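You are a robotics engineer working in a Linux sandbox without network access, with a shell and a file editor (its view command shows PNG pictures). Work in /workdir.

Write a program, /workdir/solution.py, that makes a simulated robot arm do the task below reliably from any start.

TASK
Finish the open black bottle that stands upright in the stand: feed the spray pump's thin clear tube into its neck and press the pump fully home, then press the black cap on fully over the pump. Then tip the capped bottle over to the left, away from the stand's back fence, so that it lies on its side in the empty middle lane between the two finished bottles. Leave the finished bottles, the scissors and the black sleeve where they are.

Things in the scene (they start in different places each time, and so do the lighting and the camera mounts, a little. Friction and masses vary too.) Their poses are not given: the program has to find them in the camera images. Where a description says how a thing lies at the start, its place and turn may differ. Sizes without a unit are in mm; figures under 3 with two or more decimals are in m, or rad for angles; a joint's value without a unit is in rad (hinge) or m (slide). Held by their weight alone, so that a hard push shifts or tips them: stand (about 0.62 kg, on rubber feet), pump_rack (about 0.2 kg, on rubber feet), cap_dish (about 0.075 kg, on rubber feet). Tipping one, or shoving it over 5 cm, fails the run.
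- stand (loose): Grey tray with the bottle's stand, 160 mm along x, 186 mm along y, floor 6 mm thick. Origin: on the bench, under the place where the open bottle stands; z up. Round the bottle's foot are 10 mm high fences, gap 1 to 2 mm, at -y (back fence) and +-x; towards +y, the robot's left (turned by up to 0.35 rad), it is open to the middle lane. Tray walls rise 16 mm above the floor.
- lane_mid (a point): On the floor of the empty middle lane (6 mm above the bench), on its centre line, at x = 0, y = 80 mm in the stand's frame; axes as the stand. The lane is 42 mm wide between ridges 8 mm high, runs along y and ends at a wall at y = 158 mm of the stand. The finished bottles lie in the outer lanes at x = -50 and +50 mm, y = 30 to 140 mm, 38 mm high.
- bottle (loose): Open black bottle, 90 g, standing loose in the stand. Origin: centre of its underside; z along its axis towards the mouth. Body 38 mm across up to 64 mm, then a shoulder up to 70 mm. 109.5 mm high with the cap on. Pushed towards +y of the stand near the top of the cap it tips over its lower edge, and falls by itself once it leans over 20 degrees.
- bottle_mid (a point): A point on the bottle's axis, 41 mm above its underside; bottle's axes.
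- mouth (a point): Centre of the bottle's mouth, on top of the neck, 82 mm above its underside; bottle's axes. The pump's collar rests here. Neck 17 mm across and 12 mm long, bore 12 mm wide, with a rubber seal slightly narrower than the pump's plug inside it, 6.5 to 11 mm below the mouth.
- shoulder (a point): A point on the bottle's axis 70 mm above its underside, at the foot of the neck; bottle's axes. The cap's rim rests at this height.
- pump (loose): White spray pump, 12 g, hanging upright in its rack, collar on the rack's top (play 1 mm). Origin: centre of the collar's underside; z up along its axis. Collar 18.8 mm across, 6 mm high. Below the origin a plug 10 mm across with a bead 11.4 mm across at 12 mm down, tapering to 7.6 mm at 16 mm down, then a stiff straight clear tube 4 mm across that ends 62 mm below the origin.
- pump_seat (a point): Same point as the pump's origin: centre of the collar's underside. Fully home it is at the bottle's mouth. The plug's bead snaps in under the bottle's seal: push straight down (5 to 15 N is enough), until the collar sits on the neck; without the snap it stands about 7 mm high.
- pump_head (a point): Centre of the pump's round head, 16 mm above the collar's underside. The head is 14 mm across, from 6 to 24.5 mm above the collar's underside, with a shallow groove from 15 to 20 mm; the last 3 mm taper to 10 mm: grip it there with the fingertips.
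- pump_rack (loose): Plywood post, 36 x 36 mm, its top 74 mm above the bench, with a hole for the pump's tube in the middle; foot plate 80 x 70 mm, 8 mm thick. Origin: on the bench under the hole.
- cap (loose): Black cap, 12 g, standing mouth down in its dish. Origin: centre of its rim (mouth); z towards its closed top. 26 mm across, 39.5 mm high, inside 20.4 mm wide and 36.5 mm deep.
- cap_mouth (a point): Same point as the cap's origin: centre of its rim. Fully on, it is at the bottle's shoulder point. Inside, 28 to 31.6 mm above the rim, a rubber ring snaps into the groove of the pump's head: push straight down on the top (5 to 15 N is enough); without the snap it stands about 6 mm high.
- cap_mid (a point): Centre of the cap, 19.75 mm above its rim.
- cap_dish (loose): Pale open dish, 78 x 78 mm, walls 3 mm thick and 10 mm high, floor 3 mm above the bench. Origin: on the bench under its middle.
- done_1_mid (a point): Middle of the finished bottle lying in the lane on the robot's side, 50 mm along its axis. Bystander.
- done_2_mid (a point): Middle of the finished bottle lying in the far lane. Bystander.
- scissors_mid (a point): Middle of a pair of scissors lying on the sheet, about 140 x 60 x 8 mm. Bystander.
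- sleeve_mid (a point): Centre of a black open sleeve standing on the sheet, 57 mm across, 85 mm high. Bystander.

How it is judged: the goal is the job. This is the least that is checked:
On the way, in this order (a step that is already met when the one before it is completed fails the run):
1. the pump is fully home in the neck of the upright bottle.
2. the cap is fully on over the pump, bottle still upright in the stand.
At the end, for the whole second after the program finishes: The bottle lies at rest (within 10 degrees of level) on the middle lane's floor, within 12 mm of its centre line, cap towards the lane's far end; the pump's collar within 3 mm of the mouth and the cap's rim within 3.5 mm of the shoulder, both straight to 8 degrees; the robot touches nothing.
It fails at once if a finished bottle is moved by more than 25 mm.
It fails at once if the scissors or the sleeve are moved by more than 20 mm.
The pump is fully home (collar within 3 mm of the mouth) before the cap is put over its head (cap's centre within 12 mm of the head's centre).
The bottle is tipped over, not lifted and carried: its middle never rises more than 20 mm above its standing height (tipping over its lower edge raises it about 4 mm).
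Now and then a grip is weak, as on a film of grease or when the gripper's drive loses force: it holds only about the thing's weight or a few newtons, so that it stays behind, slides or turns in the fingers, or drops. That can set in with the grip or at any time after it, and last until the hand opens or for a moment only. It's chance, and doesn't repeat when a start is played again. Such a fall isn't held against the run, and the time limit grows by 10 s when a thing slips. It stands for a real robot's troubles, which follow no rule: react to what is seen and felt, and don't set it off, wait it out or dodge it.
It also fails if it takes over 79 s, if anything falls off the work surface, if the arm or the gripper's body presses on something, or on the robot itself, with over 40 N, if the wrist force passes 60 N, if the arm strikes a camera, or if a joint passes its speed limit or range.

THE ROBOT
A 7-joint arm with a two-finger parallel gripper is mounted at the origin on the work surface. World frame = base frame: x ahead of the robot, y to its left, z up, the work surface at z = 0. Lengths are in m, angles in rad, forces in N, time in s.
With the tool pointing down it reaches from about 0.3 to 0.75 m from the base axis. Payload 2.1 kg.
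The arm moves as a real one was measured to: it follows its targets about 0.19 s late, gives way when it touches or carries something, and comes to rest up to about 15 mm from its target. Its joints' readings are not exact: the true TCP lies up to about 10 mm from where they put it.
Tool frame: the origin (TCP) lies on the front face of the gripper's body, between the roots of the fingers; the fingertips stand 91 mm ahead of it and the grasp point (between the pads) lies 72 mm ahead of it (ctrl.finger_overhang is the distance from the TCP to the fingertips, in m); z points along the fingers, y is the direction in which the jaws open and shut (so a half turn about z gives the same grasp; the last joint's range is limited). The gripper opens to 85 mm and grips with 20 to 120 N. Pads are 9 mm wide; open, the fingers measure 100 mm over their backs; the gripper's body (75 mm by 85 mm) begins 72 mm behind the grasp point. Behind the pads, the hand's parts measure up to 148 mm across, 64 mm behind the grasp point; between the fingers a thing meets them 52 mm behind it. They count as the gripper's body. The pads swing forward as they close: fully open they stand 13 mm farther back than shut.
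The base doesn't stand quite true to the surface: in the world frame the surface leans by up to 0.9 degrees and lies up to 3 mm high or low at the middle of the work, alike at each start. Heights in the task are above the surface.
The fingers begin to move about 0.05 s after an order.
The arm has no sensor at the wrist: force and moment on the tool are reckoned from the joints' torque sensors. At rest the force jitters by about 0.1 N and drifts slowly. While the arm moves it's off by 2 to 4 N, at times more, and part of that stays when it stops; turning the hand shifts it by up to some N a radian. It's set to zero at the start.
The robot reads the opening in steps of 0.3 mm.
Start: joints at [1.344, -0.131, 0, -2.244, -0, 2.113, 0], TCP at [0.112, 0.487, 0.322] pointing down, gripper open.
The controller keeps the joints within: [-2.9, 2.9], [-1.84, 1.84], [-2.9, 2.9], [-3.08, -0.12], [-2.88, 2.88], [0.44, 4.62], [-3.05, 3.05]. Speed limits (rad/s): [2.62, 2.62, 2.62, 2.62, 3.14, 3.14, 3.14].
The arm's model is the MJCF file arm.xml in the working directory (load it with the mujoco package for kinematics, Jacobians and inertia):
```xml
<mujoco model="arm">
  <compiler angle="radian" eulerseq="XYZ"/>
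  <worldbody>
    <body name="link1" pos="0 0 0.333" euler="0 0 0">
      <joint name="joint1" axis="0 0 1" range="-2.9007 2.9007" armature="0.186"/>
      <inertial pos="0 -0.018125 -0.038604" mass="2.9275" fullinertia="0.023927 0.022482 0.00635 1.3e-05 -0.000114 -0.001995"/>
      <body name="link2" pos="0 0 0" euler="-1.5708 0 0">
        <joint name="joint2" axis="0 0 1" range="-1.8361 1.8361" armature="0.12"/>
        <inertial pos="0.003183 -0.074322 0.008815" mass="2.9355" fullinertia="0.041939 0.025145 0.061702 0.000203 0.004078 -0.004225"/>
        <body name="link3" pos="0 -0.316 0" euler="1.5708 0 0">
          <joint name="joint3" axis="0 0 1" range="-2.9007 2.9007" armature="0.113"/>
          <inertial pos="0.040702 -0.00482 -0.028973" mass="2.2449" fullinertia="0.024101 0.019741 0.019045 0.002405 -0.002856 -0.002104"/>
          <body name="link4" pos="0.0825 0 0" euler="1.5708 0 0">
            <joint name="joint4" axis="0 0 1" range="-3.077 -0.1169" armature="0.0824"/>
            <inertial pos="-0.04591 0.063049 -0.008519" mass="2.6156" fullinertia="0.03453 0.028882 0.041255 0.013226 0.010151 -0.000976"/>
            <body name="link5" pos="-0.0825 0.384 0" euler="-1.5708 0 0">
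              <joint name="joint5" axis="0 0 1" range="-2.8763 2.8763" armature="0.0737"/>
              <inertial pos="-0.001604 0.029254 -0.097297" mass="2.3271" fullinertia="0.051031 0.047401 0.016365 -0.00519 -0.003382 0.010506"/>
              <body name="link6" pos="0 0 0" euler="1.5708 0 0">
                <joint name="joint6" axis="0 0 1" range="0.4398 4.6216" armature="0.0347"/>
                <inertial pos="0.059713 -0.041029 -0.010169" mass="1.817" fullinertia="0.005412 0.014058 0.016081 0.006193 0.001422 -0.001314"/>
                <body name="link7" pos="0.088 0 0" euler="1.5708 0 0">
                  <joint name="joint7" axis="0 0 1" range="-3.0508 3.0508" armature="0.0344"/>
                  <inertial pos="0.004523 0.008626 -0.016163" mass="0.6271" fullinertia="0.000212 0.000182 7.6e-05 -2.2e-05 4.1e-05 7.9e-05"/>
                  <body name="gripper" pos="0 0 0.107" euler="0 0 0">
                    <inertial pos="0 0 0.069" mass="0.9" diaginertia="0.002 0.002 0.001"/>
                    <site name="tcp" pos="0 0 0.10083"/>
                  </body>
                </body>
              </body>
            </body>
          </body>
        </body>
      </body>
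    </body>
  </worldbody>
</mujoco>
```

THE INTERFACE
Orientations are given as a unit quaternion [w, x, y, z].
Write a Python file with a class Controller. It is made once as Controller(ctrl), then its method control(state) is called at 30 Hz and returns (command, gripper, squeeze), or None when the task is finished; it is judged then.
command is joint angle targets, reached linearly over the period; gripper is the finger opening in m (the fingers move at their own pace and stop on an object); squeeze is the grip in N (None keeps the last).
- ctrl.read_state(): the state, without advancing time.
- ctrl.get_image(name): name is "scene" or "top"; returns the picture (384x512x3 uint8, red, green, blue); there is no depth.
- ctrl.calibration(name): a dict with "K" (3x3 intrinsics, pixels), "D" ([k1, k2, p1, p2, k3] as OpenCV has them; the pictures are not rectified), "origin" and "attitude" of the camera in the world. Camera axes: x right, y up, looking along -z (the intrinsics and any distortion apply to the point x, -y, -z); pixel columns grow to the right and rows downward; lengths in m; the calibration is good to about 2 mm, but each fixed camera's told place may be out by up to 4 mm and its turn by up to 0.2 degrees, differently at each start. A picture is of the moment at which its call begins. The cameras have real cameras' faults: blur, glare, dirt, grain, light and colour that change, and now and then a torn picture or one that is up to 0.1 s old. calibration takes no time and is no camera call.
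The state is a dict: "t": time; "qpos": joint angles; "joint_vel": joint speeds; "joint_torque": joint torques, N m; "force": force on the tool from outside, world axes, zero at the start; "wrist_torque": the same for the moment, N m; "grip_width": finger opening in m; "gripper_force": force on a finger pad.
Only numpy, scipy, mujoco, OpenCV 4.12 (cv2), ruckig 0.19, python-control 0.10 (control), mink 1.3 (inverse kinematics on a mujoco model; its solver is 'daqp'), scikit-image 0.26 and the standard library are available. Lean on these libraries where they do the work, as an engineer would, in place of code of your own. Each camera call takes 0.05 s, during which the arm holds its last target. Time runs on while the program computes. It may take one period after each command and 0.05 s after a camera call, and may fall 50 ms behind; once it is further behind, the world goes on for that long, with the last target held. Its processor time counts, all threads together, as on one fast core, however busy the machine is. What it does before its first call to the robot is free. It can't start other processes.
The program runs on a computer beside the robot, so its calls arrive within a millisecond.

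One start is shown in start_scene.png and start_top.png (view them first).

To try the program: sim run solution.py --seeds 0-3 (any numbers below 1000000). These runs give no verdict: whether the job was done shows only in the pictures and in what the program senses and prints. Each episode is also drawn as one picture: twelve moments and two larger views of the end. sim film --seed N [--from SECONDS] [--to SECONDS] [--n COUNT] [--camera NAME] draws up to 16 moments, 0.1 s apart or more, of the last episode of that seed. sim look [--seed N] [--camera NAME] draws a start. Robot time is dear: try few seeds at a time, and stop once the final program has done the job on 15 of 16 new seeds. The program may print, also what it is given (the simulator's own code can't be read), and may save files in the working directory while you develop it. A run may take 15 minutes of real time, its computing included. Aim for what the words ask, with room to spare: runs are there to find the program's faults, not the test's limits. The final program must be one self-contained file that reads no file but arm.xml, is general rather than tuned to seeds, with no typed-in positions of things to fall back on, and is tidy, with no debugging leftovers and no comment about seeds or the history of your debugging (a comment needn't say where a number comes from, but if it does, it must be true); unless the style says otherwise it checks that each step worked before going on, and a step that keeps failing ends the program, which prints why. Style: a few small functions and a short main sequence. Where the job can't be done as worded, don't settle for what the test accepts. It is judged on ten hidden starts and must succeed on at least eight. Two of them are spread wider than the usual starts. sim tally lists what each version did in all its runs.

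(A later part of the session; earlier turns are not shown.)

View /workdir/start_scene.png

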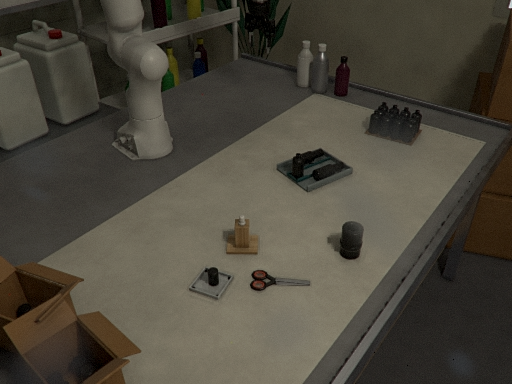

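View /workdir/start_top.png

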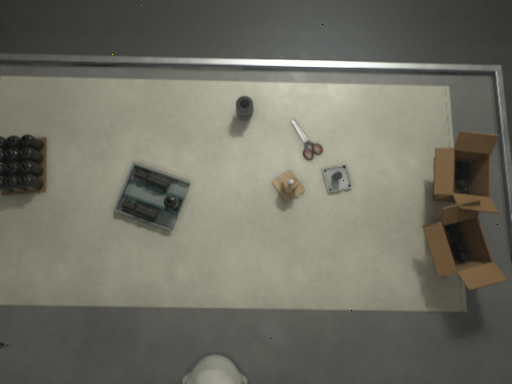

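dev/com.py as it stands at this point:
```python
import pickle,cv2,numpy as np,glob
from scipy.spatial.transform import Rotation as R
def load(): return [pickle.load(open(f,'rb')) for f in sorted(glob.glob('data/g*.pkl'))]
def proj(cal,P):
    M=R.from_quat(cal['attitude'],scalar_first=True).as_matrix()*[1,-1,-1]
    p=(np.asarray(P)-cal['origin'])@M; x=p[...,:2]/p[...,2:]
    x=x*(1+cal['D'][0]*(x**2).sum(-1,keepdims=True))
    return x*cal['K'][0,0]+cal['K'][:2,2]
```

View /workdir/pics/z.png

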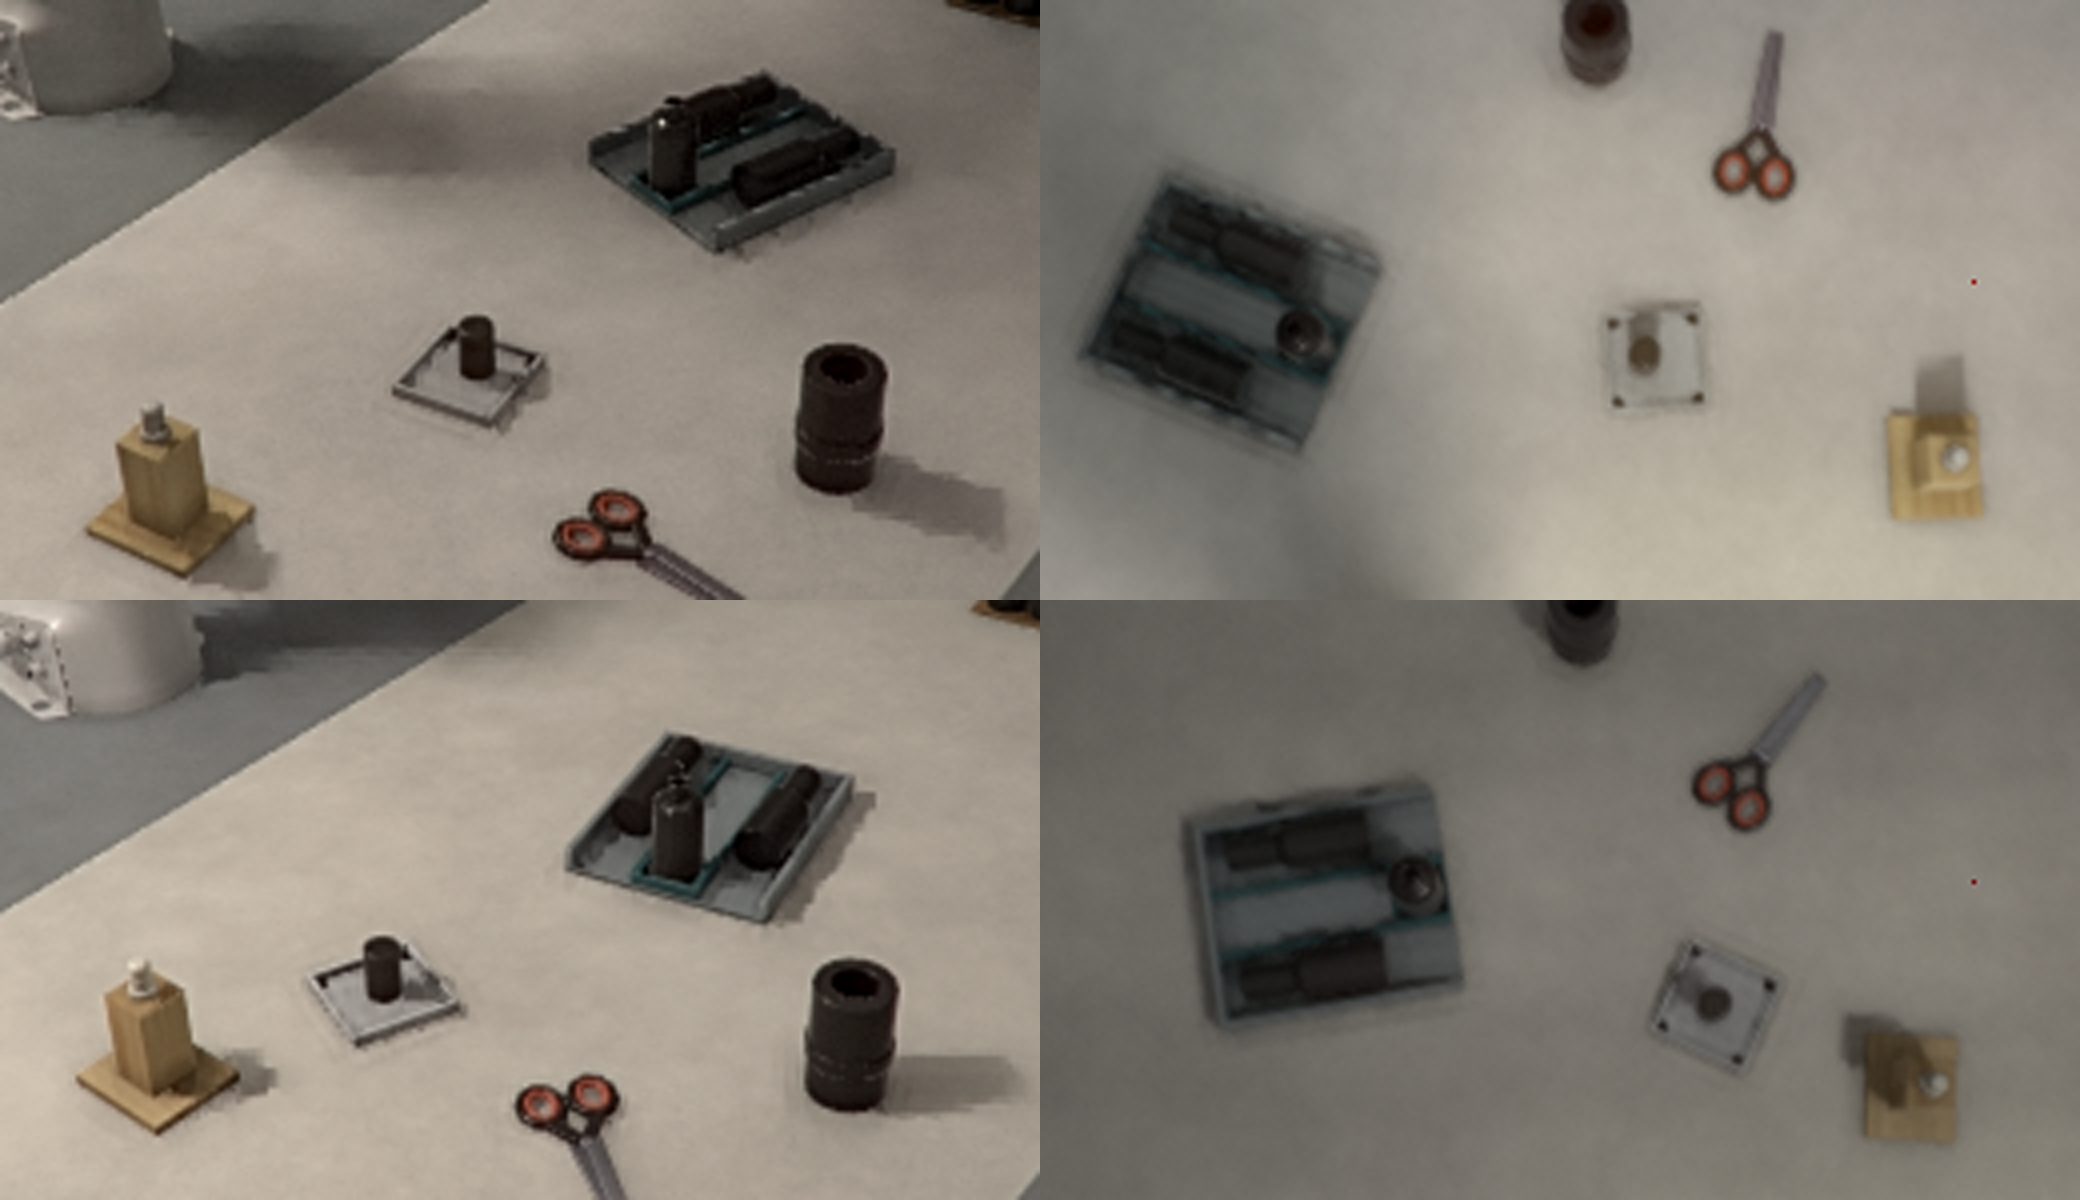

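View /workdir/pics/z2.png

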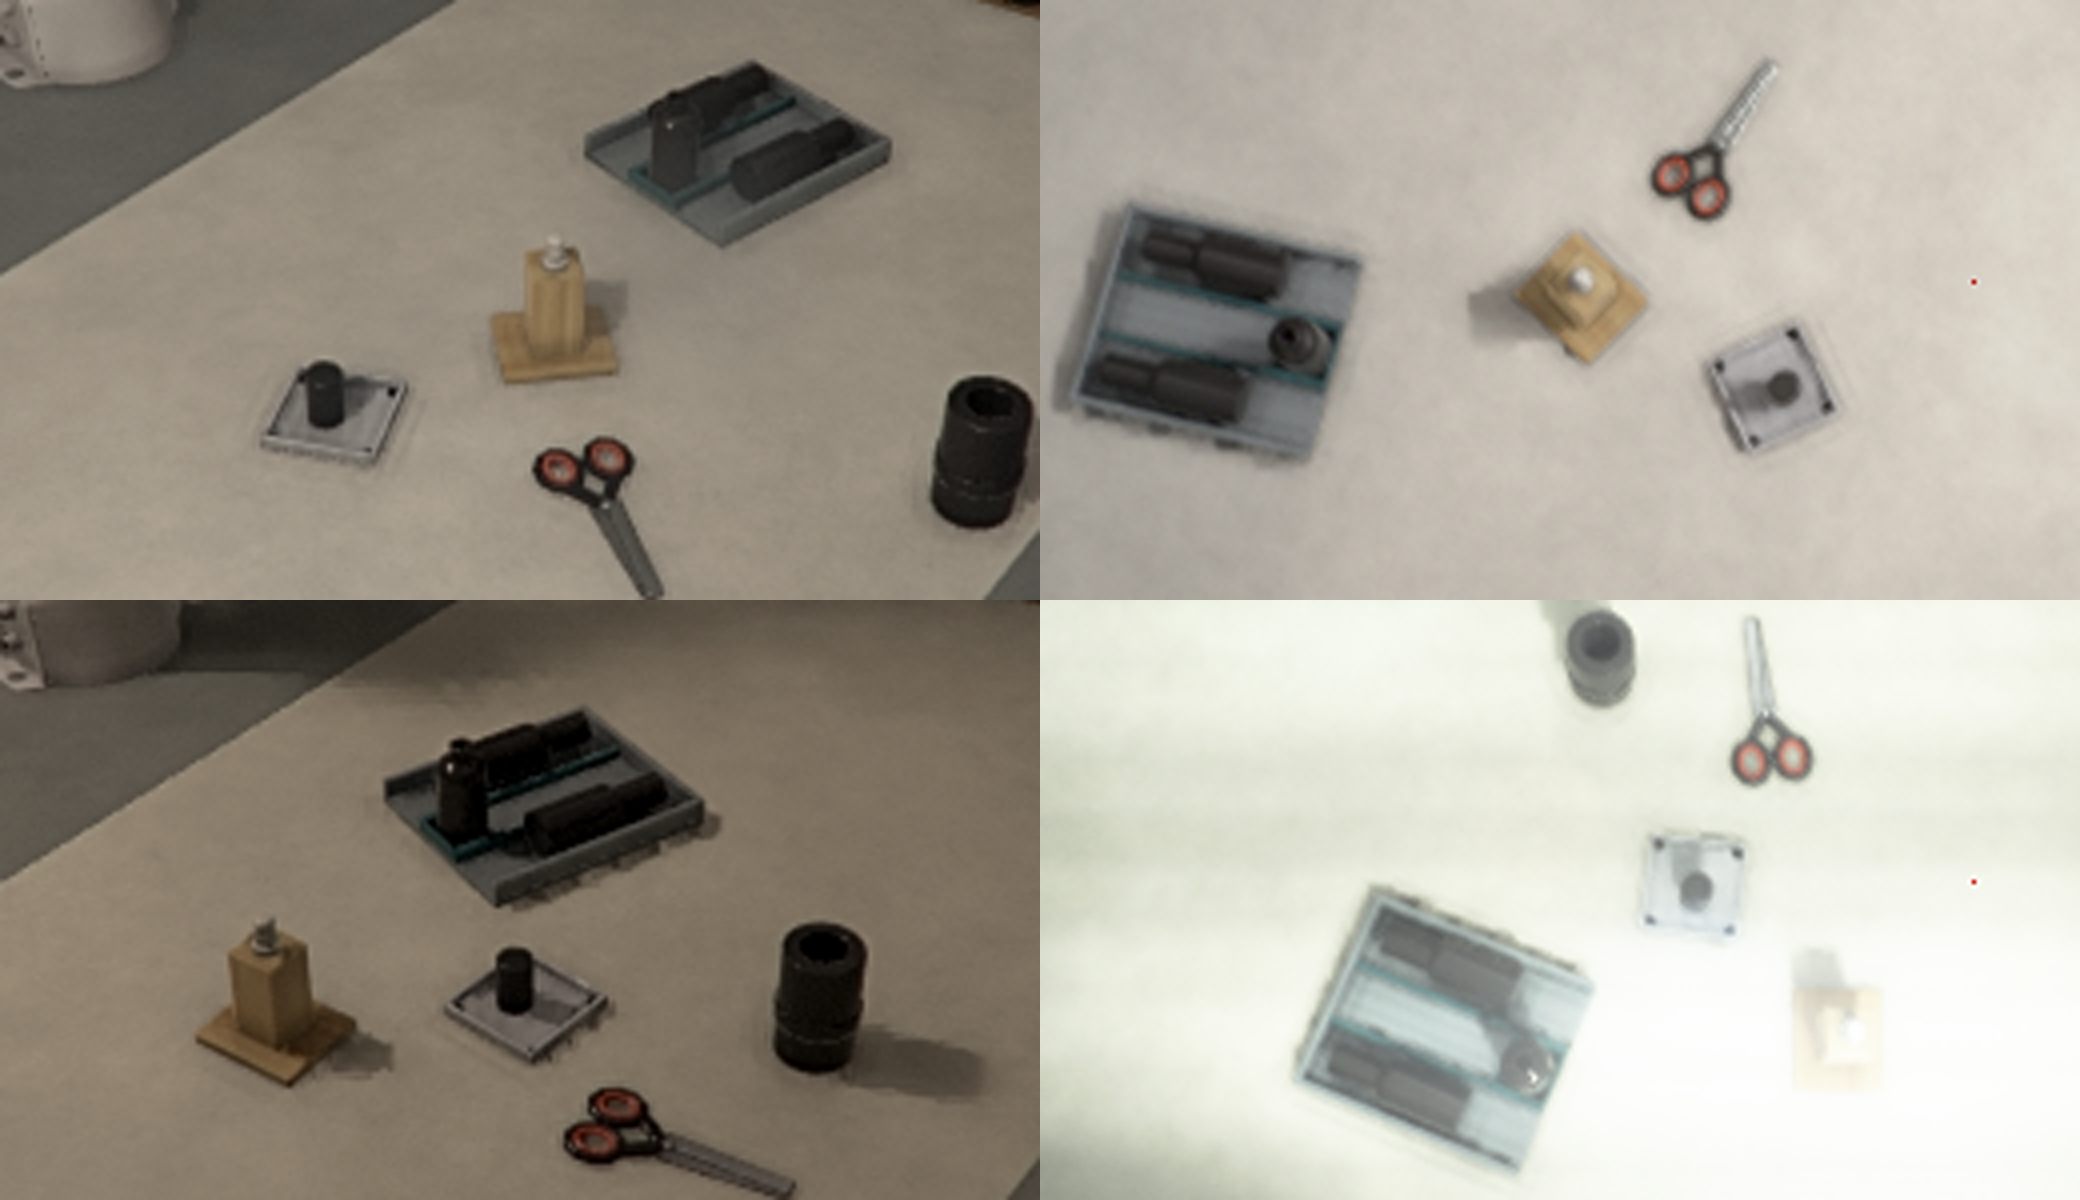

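```bash
cd /workdir; cat > dev/vis.py <<'E'
import cv2, numpy as np
from scipy.spatial.transform import Rotation
MM = 1e-3
cv2.setNumThreads(1)

def rot_z(a):
    return Rotation.from_euler("z", a).as_matrix()

class Camera:
    def __init__(self, cal):
        self.K, self.D, self.origin = cal["K"], cal["D"], cal["origin"]
        self.axes = Rotation.from_quat(cal["attitude"], scalar_first=True).as_matrix() * [1, -1, -1]
    def project(self, points):
        p = (points - self.origin) @ self.axes
        p = p[..., :2] / p[..., 2:]
        p = p * (1 + self.D[0] * (p * p).sum(-1, keepdims=True))
        return p * self.K.diagonal()[:2] + self.K[:2, 2]

# a face: (paint, points in mm, outward normal or None)
def box(paint, x, y, z):
    c = np.array(np.meshgrid(x, y, z, indexing="ij")).transpose(1, 2, 3, 0) * MM
    return [((paint, a, s), c.take(s, a).reshape(4, 3), np.eye(3)[a] * (2 * s - 1)) for a in range(3) for s in range(2)]

def ring(r, z, x=0, y=0):
    a = np.linspace(0, 2 * np.pi, 20, endpoint=False)
    return np.c_[x + r * np.cos(a), y + r * np.sin(a), z + 0 * a] * MM

def post(paint, r, z0, z1, r1=None):
    top = ring(r1 or r, z1)
    return [((paint, 0, 0), np.r_[ring(r, z0), top], None), ((paint, 2, 1), top, None)]

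def lying(x):
    return [(("done", 0, 0), np.r_[ring(r, y0, x, 25), ring(r, y1, x, 25)][:, [0, 2, 1]], None) for r, y0, y1 in ((13, 100, 139.5), (19, 30, 97))]

def bottle(dx=0,dy=0):
    return [(p,v+[dx,dy,0],n) for p,v,n in post("bottle", 19, 6, 70)[:1] + post("shoulder", 19, 70, 76, 12) + post("neck", 8.5, 76, 88)]
def stand(back=-28,end=158,w=4,rw=4,f=20.5,dx=0,dy=0):
  return (box("floor", (-80, 80), (back, end), (0, 6)) + box("wall", (-80, -80+w), (back, end), (0, 22))
    + box("wall", (-80, 80), (end-w, end), (0, 22)) + lying(-50)
    + box("fence", (-21-rw, -21), (-f-rw, end-w), (6, 14)) + box("fence", (21, 21+rw), (20, end-w), (6, 14)) + lying(50)
    + box("fence", (f, f+rw), (-f-rw, 20), (6, 16))+ box("fence", (-f-rw, f+rw), (-f-rw, -f), (6, 16))+bottle(dx,dy) + box("wall", (80-w, 80), (back, end), (0, 22)))
STAND=stand()
PUMP = post("pump", 9.4, 74, 80) + post("pump", 7, 80, 95.5)[:1] + post("pump", 7, 95.5, 98.5, 5)
RACK = box("wood", (-40, 40), (-35, 35), (0, 8)) + box("post", (-18, 18), (-18, 18), (8, 74)) + PUMP
CAP = post("cap", 13, 3, 42.5)

FINE = 4
def window(cam, faces, pos, rot, margin):
    px = cam.project(np.vstack([f[1] for f in faces]) @ rot.T + pos)
    lo = np.clip(np.floor(px.min(0)).astype(int) - margin, 0, [500, 372])
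    return lo, np.clip(np.ceil(px.max(0)).astype(int) + margin, lo + 8, [512, 384])

def draw(cam, faces, pos, rot, win, colours):
    lo, hi = win
    img = np.zeros((*((hi - lo)[::-1] * FINE), 3), np.float32)
    eye = (cam.origin - pos) @ rot
    for paint, pts, normal in faces:
        if normal is None or normal @ (eye - pts[0]) > 0:
            px = (cam.project(pts @ rot.T + pos) - lo + 0.5) * FINE - 0.5
            cv2.fillConvexPoly(img, cv2.convexHull(np.int32(px * 16)), colours[paint], shift=4)
    return img

def labels(cam, faces, pos, rot, win):
    lo, hi = win
    img = np.zeros((hi - lo)[::-1] * FINE, np.uint8)
    eye = (cam.origin - pos) @ rot
    paints = {p: i + 1 for i, p in enumerate(dict.fromkeys(f[0] for f in faces))}
    for paint, pts, normal in faces:
        if normal is None or normal @ (eye - pts[0]) > 0:
            px = (cam.project(pts @ rot.T + pos) - lo + 0.5) * FINE - 0.5
            cv2.fillConvexPoly(img, cv2.convexHull(np.int32(px * 16)), paints[paint], shift=4)
    h, w = (hi - lo)[::-1]
    n = len(paints) + 1
    cell = (np.arange(h * FINE)[:, None] // FINE * w + np.arange(w * FINE) // FINE) * n
    return np.bincount((cell + img).ravel(), minlength=h * w * n).reshape(h, w, n)[..., 1:].astype(np.float32) / FINE ** 2

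def band(img, lo=0.8, hi=3.0):
    img = img.astype(np.float32)
    out = cv2.GaussianBlur(img, (0, 0), lo) - cv2.GaussianBlur(img, (0, 0), hi)
    return out.reshape(img.shape[0] * img.shape[1], -1)

def fit(cam, image, model, p, steps, rounds=8, margin=7):
    """model(p)->(faces,pos,rot)"""
    p = np.array(p, float)
    win = window(cam, *model(p), margin)
    (x0, y0), (x1, y1) = win
    seen = band(image[y0:y1, x0:x1], 0.6)
    w = np.ones((len(seen), 1))
    for _ in range(rounds):
        cover = labels(cam, *model(p), win)
        A = band(cover)
        col = np.linalg.solve(A.T @ (A * w) + 0.01 * np.eye(A.shape[1]), A.T @ (seen * w))
        r = seen - A @ col
        e = np.linalg.norm(r, axis=1, keepdims=True)
        w = 1 / (1 + (e / (3 * e.mean())) ** 2)
        J = np.stack([band((labels(cam, *model(p + d), win) - labels(cam, *model(p - d), win)) @ col) / 2 for d in np.diag(steps)], -1)
        J -= (A @ np.linalg.solve(A.T @ (A * w) + 0.01 * np.eye(A.shape[1]), A.T @ (J.reshape(len(A), -1) * w))).reshape(J.shape)
        Jw = (J * w[..., None]).reshape(-1, len(p))
        H = Jw.T @ J.reshape(-1, len(p))
        d = np.linalg.solve(H + 1e-4*np.trace(H)*np.eye(len(p)), Jw.T @ r.ravel())
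        p += np.clip(1.3*d, -3, 3) * steps
        if abs(d).max() < 0.05: break
    fit.dbg=(image[y0:y1, x0:x1], cover@col, r)
    return p, 1 - (r ** 2).sum() / (seen ** 2).sum()

CELL = 0.004
GRID = np.stack(np.meshgrid(np.arange(0.15, 0.9, CELL), np.arange(-0.8, 0.7, CELL), indexing="ij"), -1)
REACH = (np.hypot(*GRID.T).T < 0.78) & (GRID[..., 0] > 0.25)
def flatten(cam, img, z):
    px = cam.project(np.dstack([GRID, np.full(GRID.shape[:2], z)])).astype(np.float32)
    return cv2.remap(img, px, None, cv2.INTER_LINEAR, borderMode=cv2.BORDER_REPLICATE)
def peaks(score, n):
    score = np.where(REACH, score, -np.inf).astype(np.float32)
    i = np.argwhere((score == cv2.dilate(score, np.ones((9, 9)))) & REACH)
    return [tuple(k) for k in i[np.argsort(-score[tuple(i.T)])[:n]]]
def spot(img, r):
    return cv2.GaussianBlur(img, (0, 0), r / CELL) - cv2.GaussianBlur(img, (0, 0), 2 * r / CELL)
def darkness(img):
    g = img.mean(2).astype(np.float32)
    return 1 - g / (cv2.medianBlur(g.astype(np.uint8), 61) + 1.)
def yellowness(img):
    return ((img[..., 0] + img[..., 1] - 2 * img[..., 2]) / (img.sum(2) + 30)).astype(np.float32)
E
cat > dev/t1.py <<'E'
from com import *
from vis import *
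import time
ds=load()
def outline(yaw):
    k=np.zeros((101,101),np.float32); g=(np.stack(np.mgrid[-50:51,-50:51],-1)*CELL)@rot_z(yaw)[:2,:2]/MM
    x,y=abs(g[...,0]),g[...,1]
    inside=(x<80)&(abs(y-65)<93); rim=(x<105)&(abs(y-65)<118)&~inside
    return (inside/inside.sum()-rim/rim.sum()).astype(np.float32)
out=[]
for k,d in enumerate(ds):
    t=time.time()
    cams={n:Camera(d[n]['cal']) for n in('scene','top')}
    ims={n:np.median(d[n]['im'][:5],0).astype(np.float32) for n in cams}
    dark=sum(flatten(cams[n],-np.log(ims[n].mean(2)+20),0.012) for n in cams)
    yaws=np.arange(-.6,.61,.1)
    sc=np.array([cv2.filter2D(dark,-1,outline(a)) for a in yaws]); i=peaks(sc.max(0),1)[0]
    s0=[*GRID[i],yaws[sc[:,i[0],i[1]].argmax()]]
    y=sum(spot(flatten(cams[n],yellowness(ims[n]),0.025),0.025) for n in cams)
    c=np.minimum(*[spot(flatten(cams[n],darkness(ims[n]),0.023),0.008) for n in cams])
    print(k,np.round(s0,3),[(GRID[i].round(3).tolist(),round(float(y[i]),3)) for i in peaks(y,2)],[(GRID[i].round(3).tolist(),round(float(c[i]),2)) for i in peaks(c,3)],round(time.time()-t,2))
    r0=GRID[peaks(y,1)[0]]; c0=GRID[peaks(c,1)[0]]
    row=[]
    for n in cams:
      for name,F,p0 in (('s',STAND,s0),('r',RACK,r0),('c',CAP,c0)):
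        t=time.time()
        m=lambda p:(F,np.r_[p[:2],0],rot_z(p[2] if len(p)>2 else 0))
        if name=='r':
            p0=max((fit(cams[n],ims[n],m,[*p0,a],[.002,.002,.05],3) for a in np.arange(0,3.1,.52)),key=lambda r:r[1])[0]
        p,s=fit(cams[n],ims[n],m,p0,[.0015,.0015,.02 if name=='s' else .05][:len(p0)],12)
        print('   ',n,name,p.round(4),round(s,2),round(time.time()-t,2))
        a,b,r=fit.dbg
        b=b+np.median(a[0],0)
        row+=[cv2.resize(np.clip(x*1.3,0,255).astype(np.uint8),(170,170),interpolation=cv2.INTER_CUBIC) for x in(a,b)]
    out.append(np.hstack(row))
cv2.imwrite('pics/z.png',np.vstack(out[:7])[...,::-1]);cv2.imwrite('pics/z2.png',np.vstack(out[7:])[...,::-1])
E
OMP_NUM_THREADS=1 python dev/t1.py
```

View /workdir/pics/z.png

```text
0 [ 0.642  0.076 -0.3  ] [([0.454, -0.352], 0.158), ([0.414, -0.66], 0.084)] [([0.474, -0.168], 0.2), ([0.618, 0.232], 0.16), ([0.73, 0.192], 0.15)] 0.15
    scene s [ 0.6242  0.0778 -0.3606] 0.45 0.16
    scene r [ 0.4464 -0.3499  1.8461] 0.52 0.09
    scene c [ 0.4599 -0.1568] 0.32 0.01
    top s [ 0.6355  0.0708 -0.3395] 0.44 0.06
    top r [ 0.4555 -0.3538  0.2773] 0.53 0.07
    top c [ 0.4719 -0.1635] 0.61 0.01
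1 [0.53  0.156 0.3  ] [([0.422, -0.248], 0.162), ([0.33, -0.636], 0.081)] [([0.562, -0.148], 0.21), ([0.774, -0.056], 0.15), ([0.738, -0.06], 0.13)] 0.14
    scene s [0.5327 0.1428 0.3102] 0.51 0.07
    scene r [ 0.4228 -0.2491 -0.0224] 0.8 0.09
    scene c [ 0.5646 -0.1512] 0.42 0.01
    top s [0.5318 0.1465 0.3115] 0.38 0.17
    top r [ 0.4205 -0.2443 -0.0106] 0.53 0.1
    top c [ 0.5594 -0.144 ] 0.58 0.0
2 [ 0.494  0.156 -0.4  ] [([0.47, -0.356], 0.169), ([0.69, -0.204], 0.095)] [([0.53, -0.124], 0.2), ([0.558, 0.544], 0.15), ([0.502, 0.288], 0.14)] 0.14
    scene s [ 0.5106  0.1477 -0.2961] 0.65 0.13
    scene r [ 0.4621 -0.3516  1.6169] 0.51 0.14
    scene c [ 0.5237 -0.1181] 0.43 0.0
    top s [ 0.5156  0.141  -0.2992] 0.46 0.19
    top r [ 0.4649 -0.354   0.1221] 0.55 0.08
    top c [ 0.5278 -0.123 ] 0.51 0.0
3 [ 0.45  -0.004  0.1  ] [([0.77, -0.068], 0.208), ([0.61, -0.2], 0.187)] [([0.578, -0.4], 0.2), ([0.486, 0.036], 0.14), ([0.51, 0.14], 0.14)] 0.15
    scene s [ 0.4536 -0.0046  0.0518] 0.71 0.06
    scene r [ 0.7606 -0.0532  2.7499] 0.35 0.14
    scene c [ 0.5738 -0.3953] 0.35 0.0
    top s [ 0.4518 -0.008   0.0561] 0.37 0.13
    top r [ 0.7789 -0.0671  0.6711] 0.41 0.12
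    top c [ 0.5755 -0.3978] 0.42 0.0
4 [ 0.554  0.    -0.3  ] [([0.55, -0.224], 0.173), ([0.778, -0.008], 0.119)] [([0.434, -0.444], 0.23), ([0.646, 0.12], 0.17), ([0.546, 0.152], 0.17)] 0.15
    scene s [ 0.5496  0.0027 -0.2859] 0.59 0.07
    scene r [ 0.5479 -0.2153  0.1585] 0.67 0.1
    scene c [ 0.4281 -0.4361] 0.43 0.0
    top s [ 0.5561 -0.004  -0.2877] 0.59 0.07
    top r [ 0.5522 -0.2178  0.1452] 0.41 0.1
    top c [ 0.4348 -0.44  ] 0.51 0.01
5 [ 0.566  0.004 -0.2  ] [([0.51, -0.112], 0.161), ([0.41, -0.66], 0.1)] [([0.486, -0.22], 0.23), ([0.574, -0.008], 0.16), ([0.53, 0.152], 0.14)] 0.16
    scene s [ 5.674e-01  1.000e-04 -1.513e-01] 0.53 0.08
    scene r [ 0.5042 -0.1027  0.1148] 0.41 0.1
    scene c [ 0.4844 -0.2184] 0.41 0.0
    top s [ 0.5685 -0.0011 -0.1548] 0.53 0.07
    top r [ 0.5062 -0.1019  0.1073] 0.48 0.08
    top c [ 0.4855 -0.2182] 0.53 0.0
6 [0.574 0.04  0.2  ] [([0.438, -0.352], 0.154), ([0.41, -0.656], 0.092)] [([0.49, -0.192], 0.21), ([0.602, 0.18], 0.16), ([0.506, 0.16], 0.15)] 0.15
    scene s [0.5776 0.0296 0.2032] 0.6 0.15
    scene r [ 0.4357 -0.3521 -0.0519] 0.63 0.1
    scene c [ 0.4946 -0.1987] 0.49 0.0
    top s [0.5726 0.0418 0.1961] 0.39 0.06
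    top r [ 0.4292 -0.3528 -0.0543] 0.29 0.11
    top c [ 0.487  -0.1963] 0.52 0.0
7 [ 0.546  0.076 -0.2  ] [([0.546, -0.132], 0.166), ([0.414, -0.66], 0.092)] [([0.502, -0.292], 0.21), ([0.646, 0.204], 0.16), ([0.498, 0.136], 0.15)] 0.15
    scene s [ 0.5545  0.0793 -0.1975] 0.76 0.14
    scene r [ 0.5439 -0.1244  1.632 ] 0.37 0.09
    scene c [ 0.4966 -0.2855] 0.44 0.0
    top s [ 0.5503  0.0741 -0.1907] 0.41 0.1
    top r [ 0.543  -0.1262  0.0982] 0.57 0.11
    top c [ 0.4981 -0.2909] 0.43 0.0
8 [ 0.422 -0.044 -0.1  ] [([0.63, -0.1], 0.135), ([0.402, -0.668], 0.064)] [([0.53, -0.452], 0.22), ([0.494, -0.024], 0.12), ([0.494, 0.064], 0.12)] 0.16
    scene s [ 0.4283 -0.0482 -0.0852] 0.64 0.05
    scene r [ 0.6308 -0.0962  0.1879] 0.64 0.1
    scene c [ 0.5282 -0.4481] 0.33 0.0
    top s [ 0.4285 -0.0524 -0.0857] 0.49 0.08
    top r [ 0.6294 -0.0985  0.1876] 0.53 0.07
    top c [ 0.5292 -0.4507] 0.49 0.0
9 [0.502 0.08  0.2  ] [([0.398, -0.22], 0.173), ([0.31, -0.62], 0.096)] [([0.63, -0.136], 0.22), ([0.426, 0.192], 0.16), ([0.542, 0.212], 0.14)] 0.17
    scene s [0.5014 0.0686 0.2   ] 0.69 0.09
    scene r [ 0.3826 -0.2077  0.5093] 0.73 0.11
    scene c [ 0.621  -0.1278] 0.32 0.01
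    top s [0.5109 0.069  0.1902] 0.38 0.17
    top r [ 0.3946 -0.2134  0.4778] 0.51 0.09
    top c [ 0.6284 -0.1321] 0.59 0.0
10 [ 0.526  0.132 -0.2  ] [([0.57, -0.088], 0.13), ([0.41, -0.656], 0.086)] [([0.498, -0.236], 0.19), ([0.502, 0.28], 0.15), ([0.618, 0.244], 0.13)] 0.15
    scene s [ 0.5322  0.1214 -0.2304] 0.78 0.09
    scene r [ 0.5756 -0.091   0.7992] 0.46 0.09
    scene c [ 0.5024 -0.2442] 0.52 0.0
    top s [ 0.5261  0.1292 -0.2295] 0.36 0.14
    top r [ 0.5696 -0.0853  0.7979] 0.44 0.1
    top c [ 0.4962 -0.238 ] 0.46 0.01
11 [ 0.41 -0.02 -0.4 ] [([0.486, -0.284], 0.103), ([0.41, -0.66], 0.087)] [([0.578, -0.156], 0.15), ([0.766, -0.068], 0.12), ([0.534, 0.084], 0.12)] 0.14
    scene s [ 0.4091 -0.0251 -0.3812] 0.12 0.15
    scene r [ 0.4671 -0.2733  0.053 ] 0.65 0.14
    scene c [ 0.5746 -0.1575] 0.54 0.0
    top s [ 0.4261 -0.023  -0.3337] 0.2 0.18
    top r [ 0.4842 -0.279   0.154 ] 0.13 0.08
    top c [ 0.574  -0.1545] 0.52 0.0
12 [ 0.518  0.068 -0.3  ] [([0.466, -0.324], 0.134), ([0.414, -0.66], 0.091)] [([0.51, -0.144], 0.23), ([0.494, 0.212], 0.15), ([0.45, 0.06], 0.14)] 0.15
    scene s [ 0.5242  0.0664 -0.2592] 0.62 0.09
    scene r [ 0.465  -0.3233  0.2751] 0.78 0.1
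    scene c [ 0.5073 -0.1361] 0.36 0.0
    top s [ 0.5252  0.058  -0.2509] 0.35 0.17
    top r [ 0.464  -0.3294  0.2474] 0.59 0.08
    top c [ 0.5069 -0.1427] 0.5 0.0
13 [ 0.518  0.08  -0.2  ] [([0.458, -0.304], 0.157), ([0.254, -0.64], 0.086)] [([0.606, -0.176], 0.22), ([0.49, 0.228], 0.14), ([0.746, -0.008], 0.14)] 0.16
    scene s [ 0.5179  0.0762 -0.1712] 0.62 0.06
    scene r [ 0.4528 -0.3015  1.3133] 0.63 0.1
    scene c [ 0.6032 -0.1742] 0.5 0.0
    top s [ 0.5213  0.0767 -0.1741] 0.56 0.05
    top r [ 0.4542 -0.2989 -0.2418] 0.52 0.09
    top c [ 0.6053 -0.1725] 0.6 0.0
```

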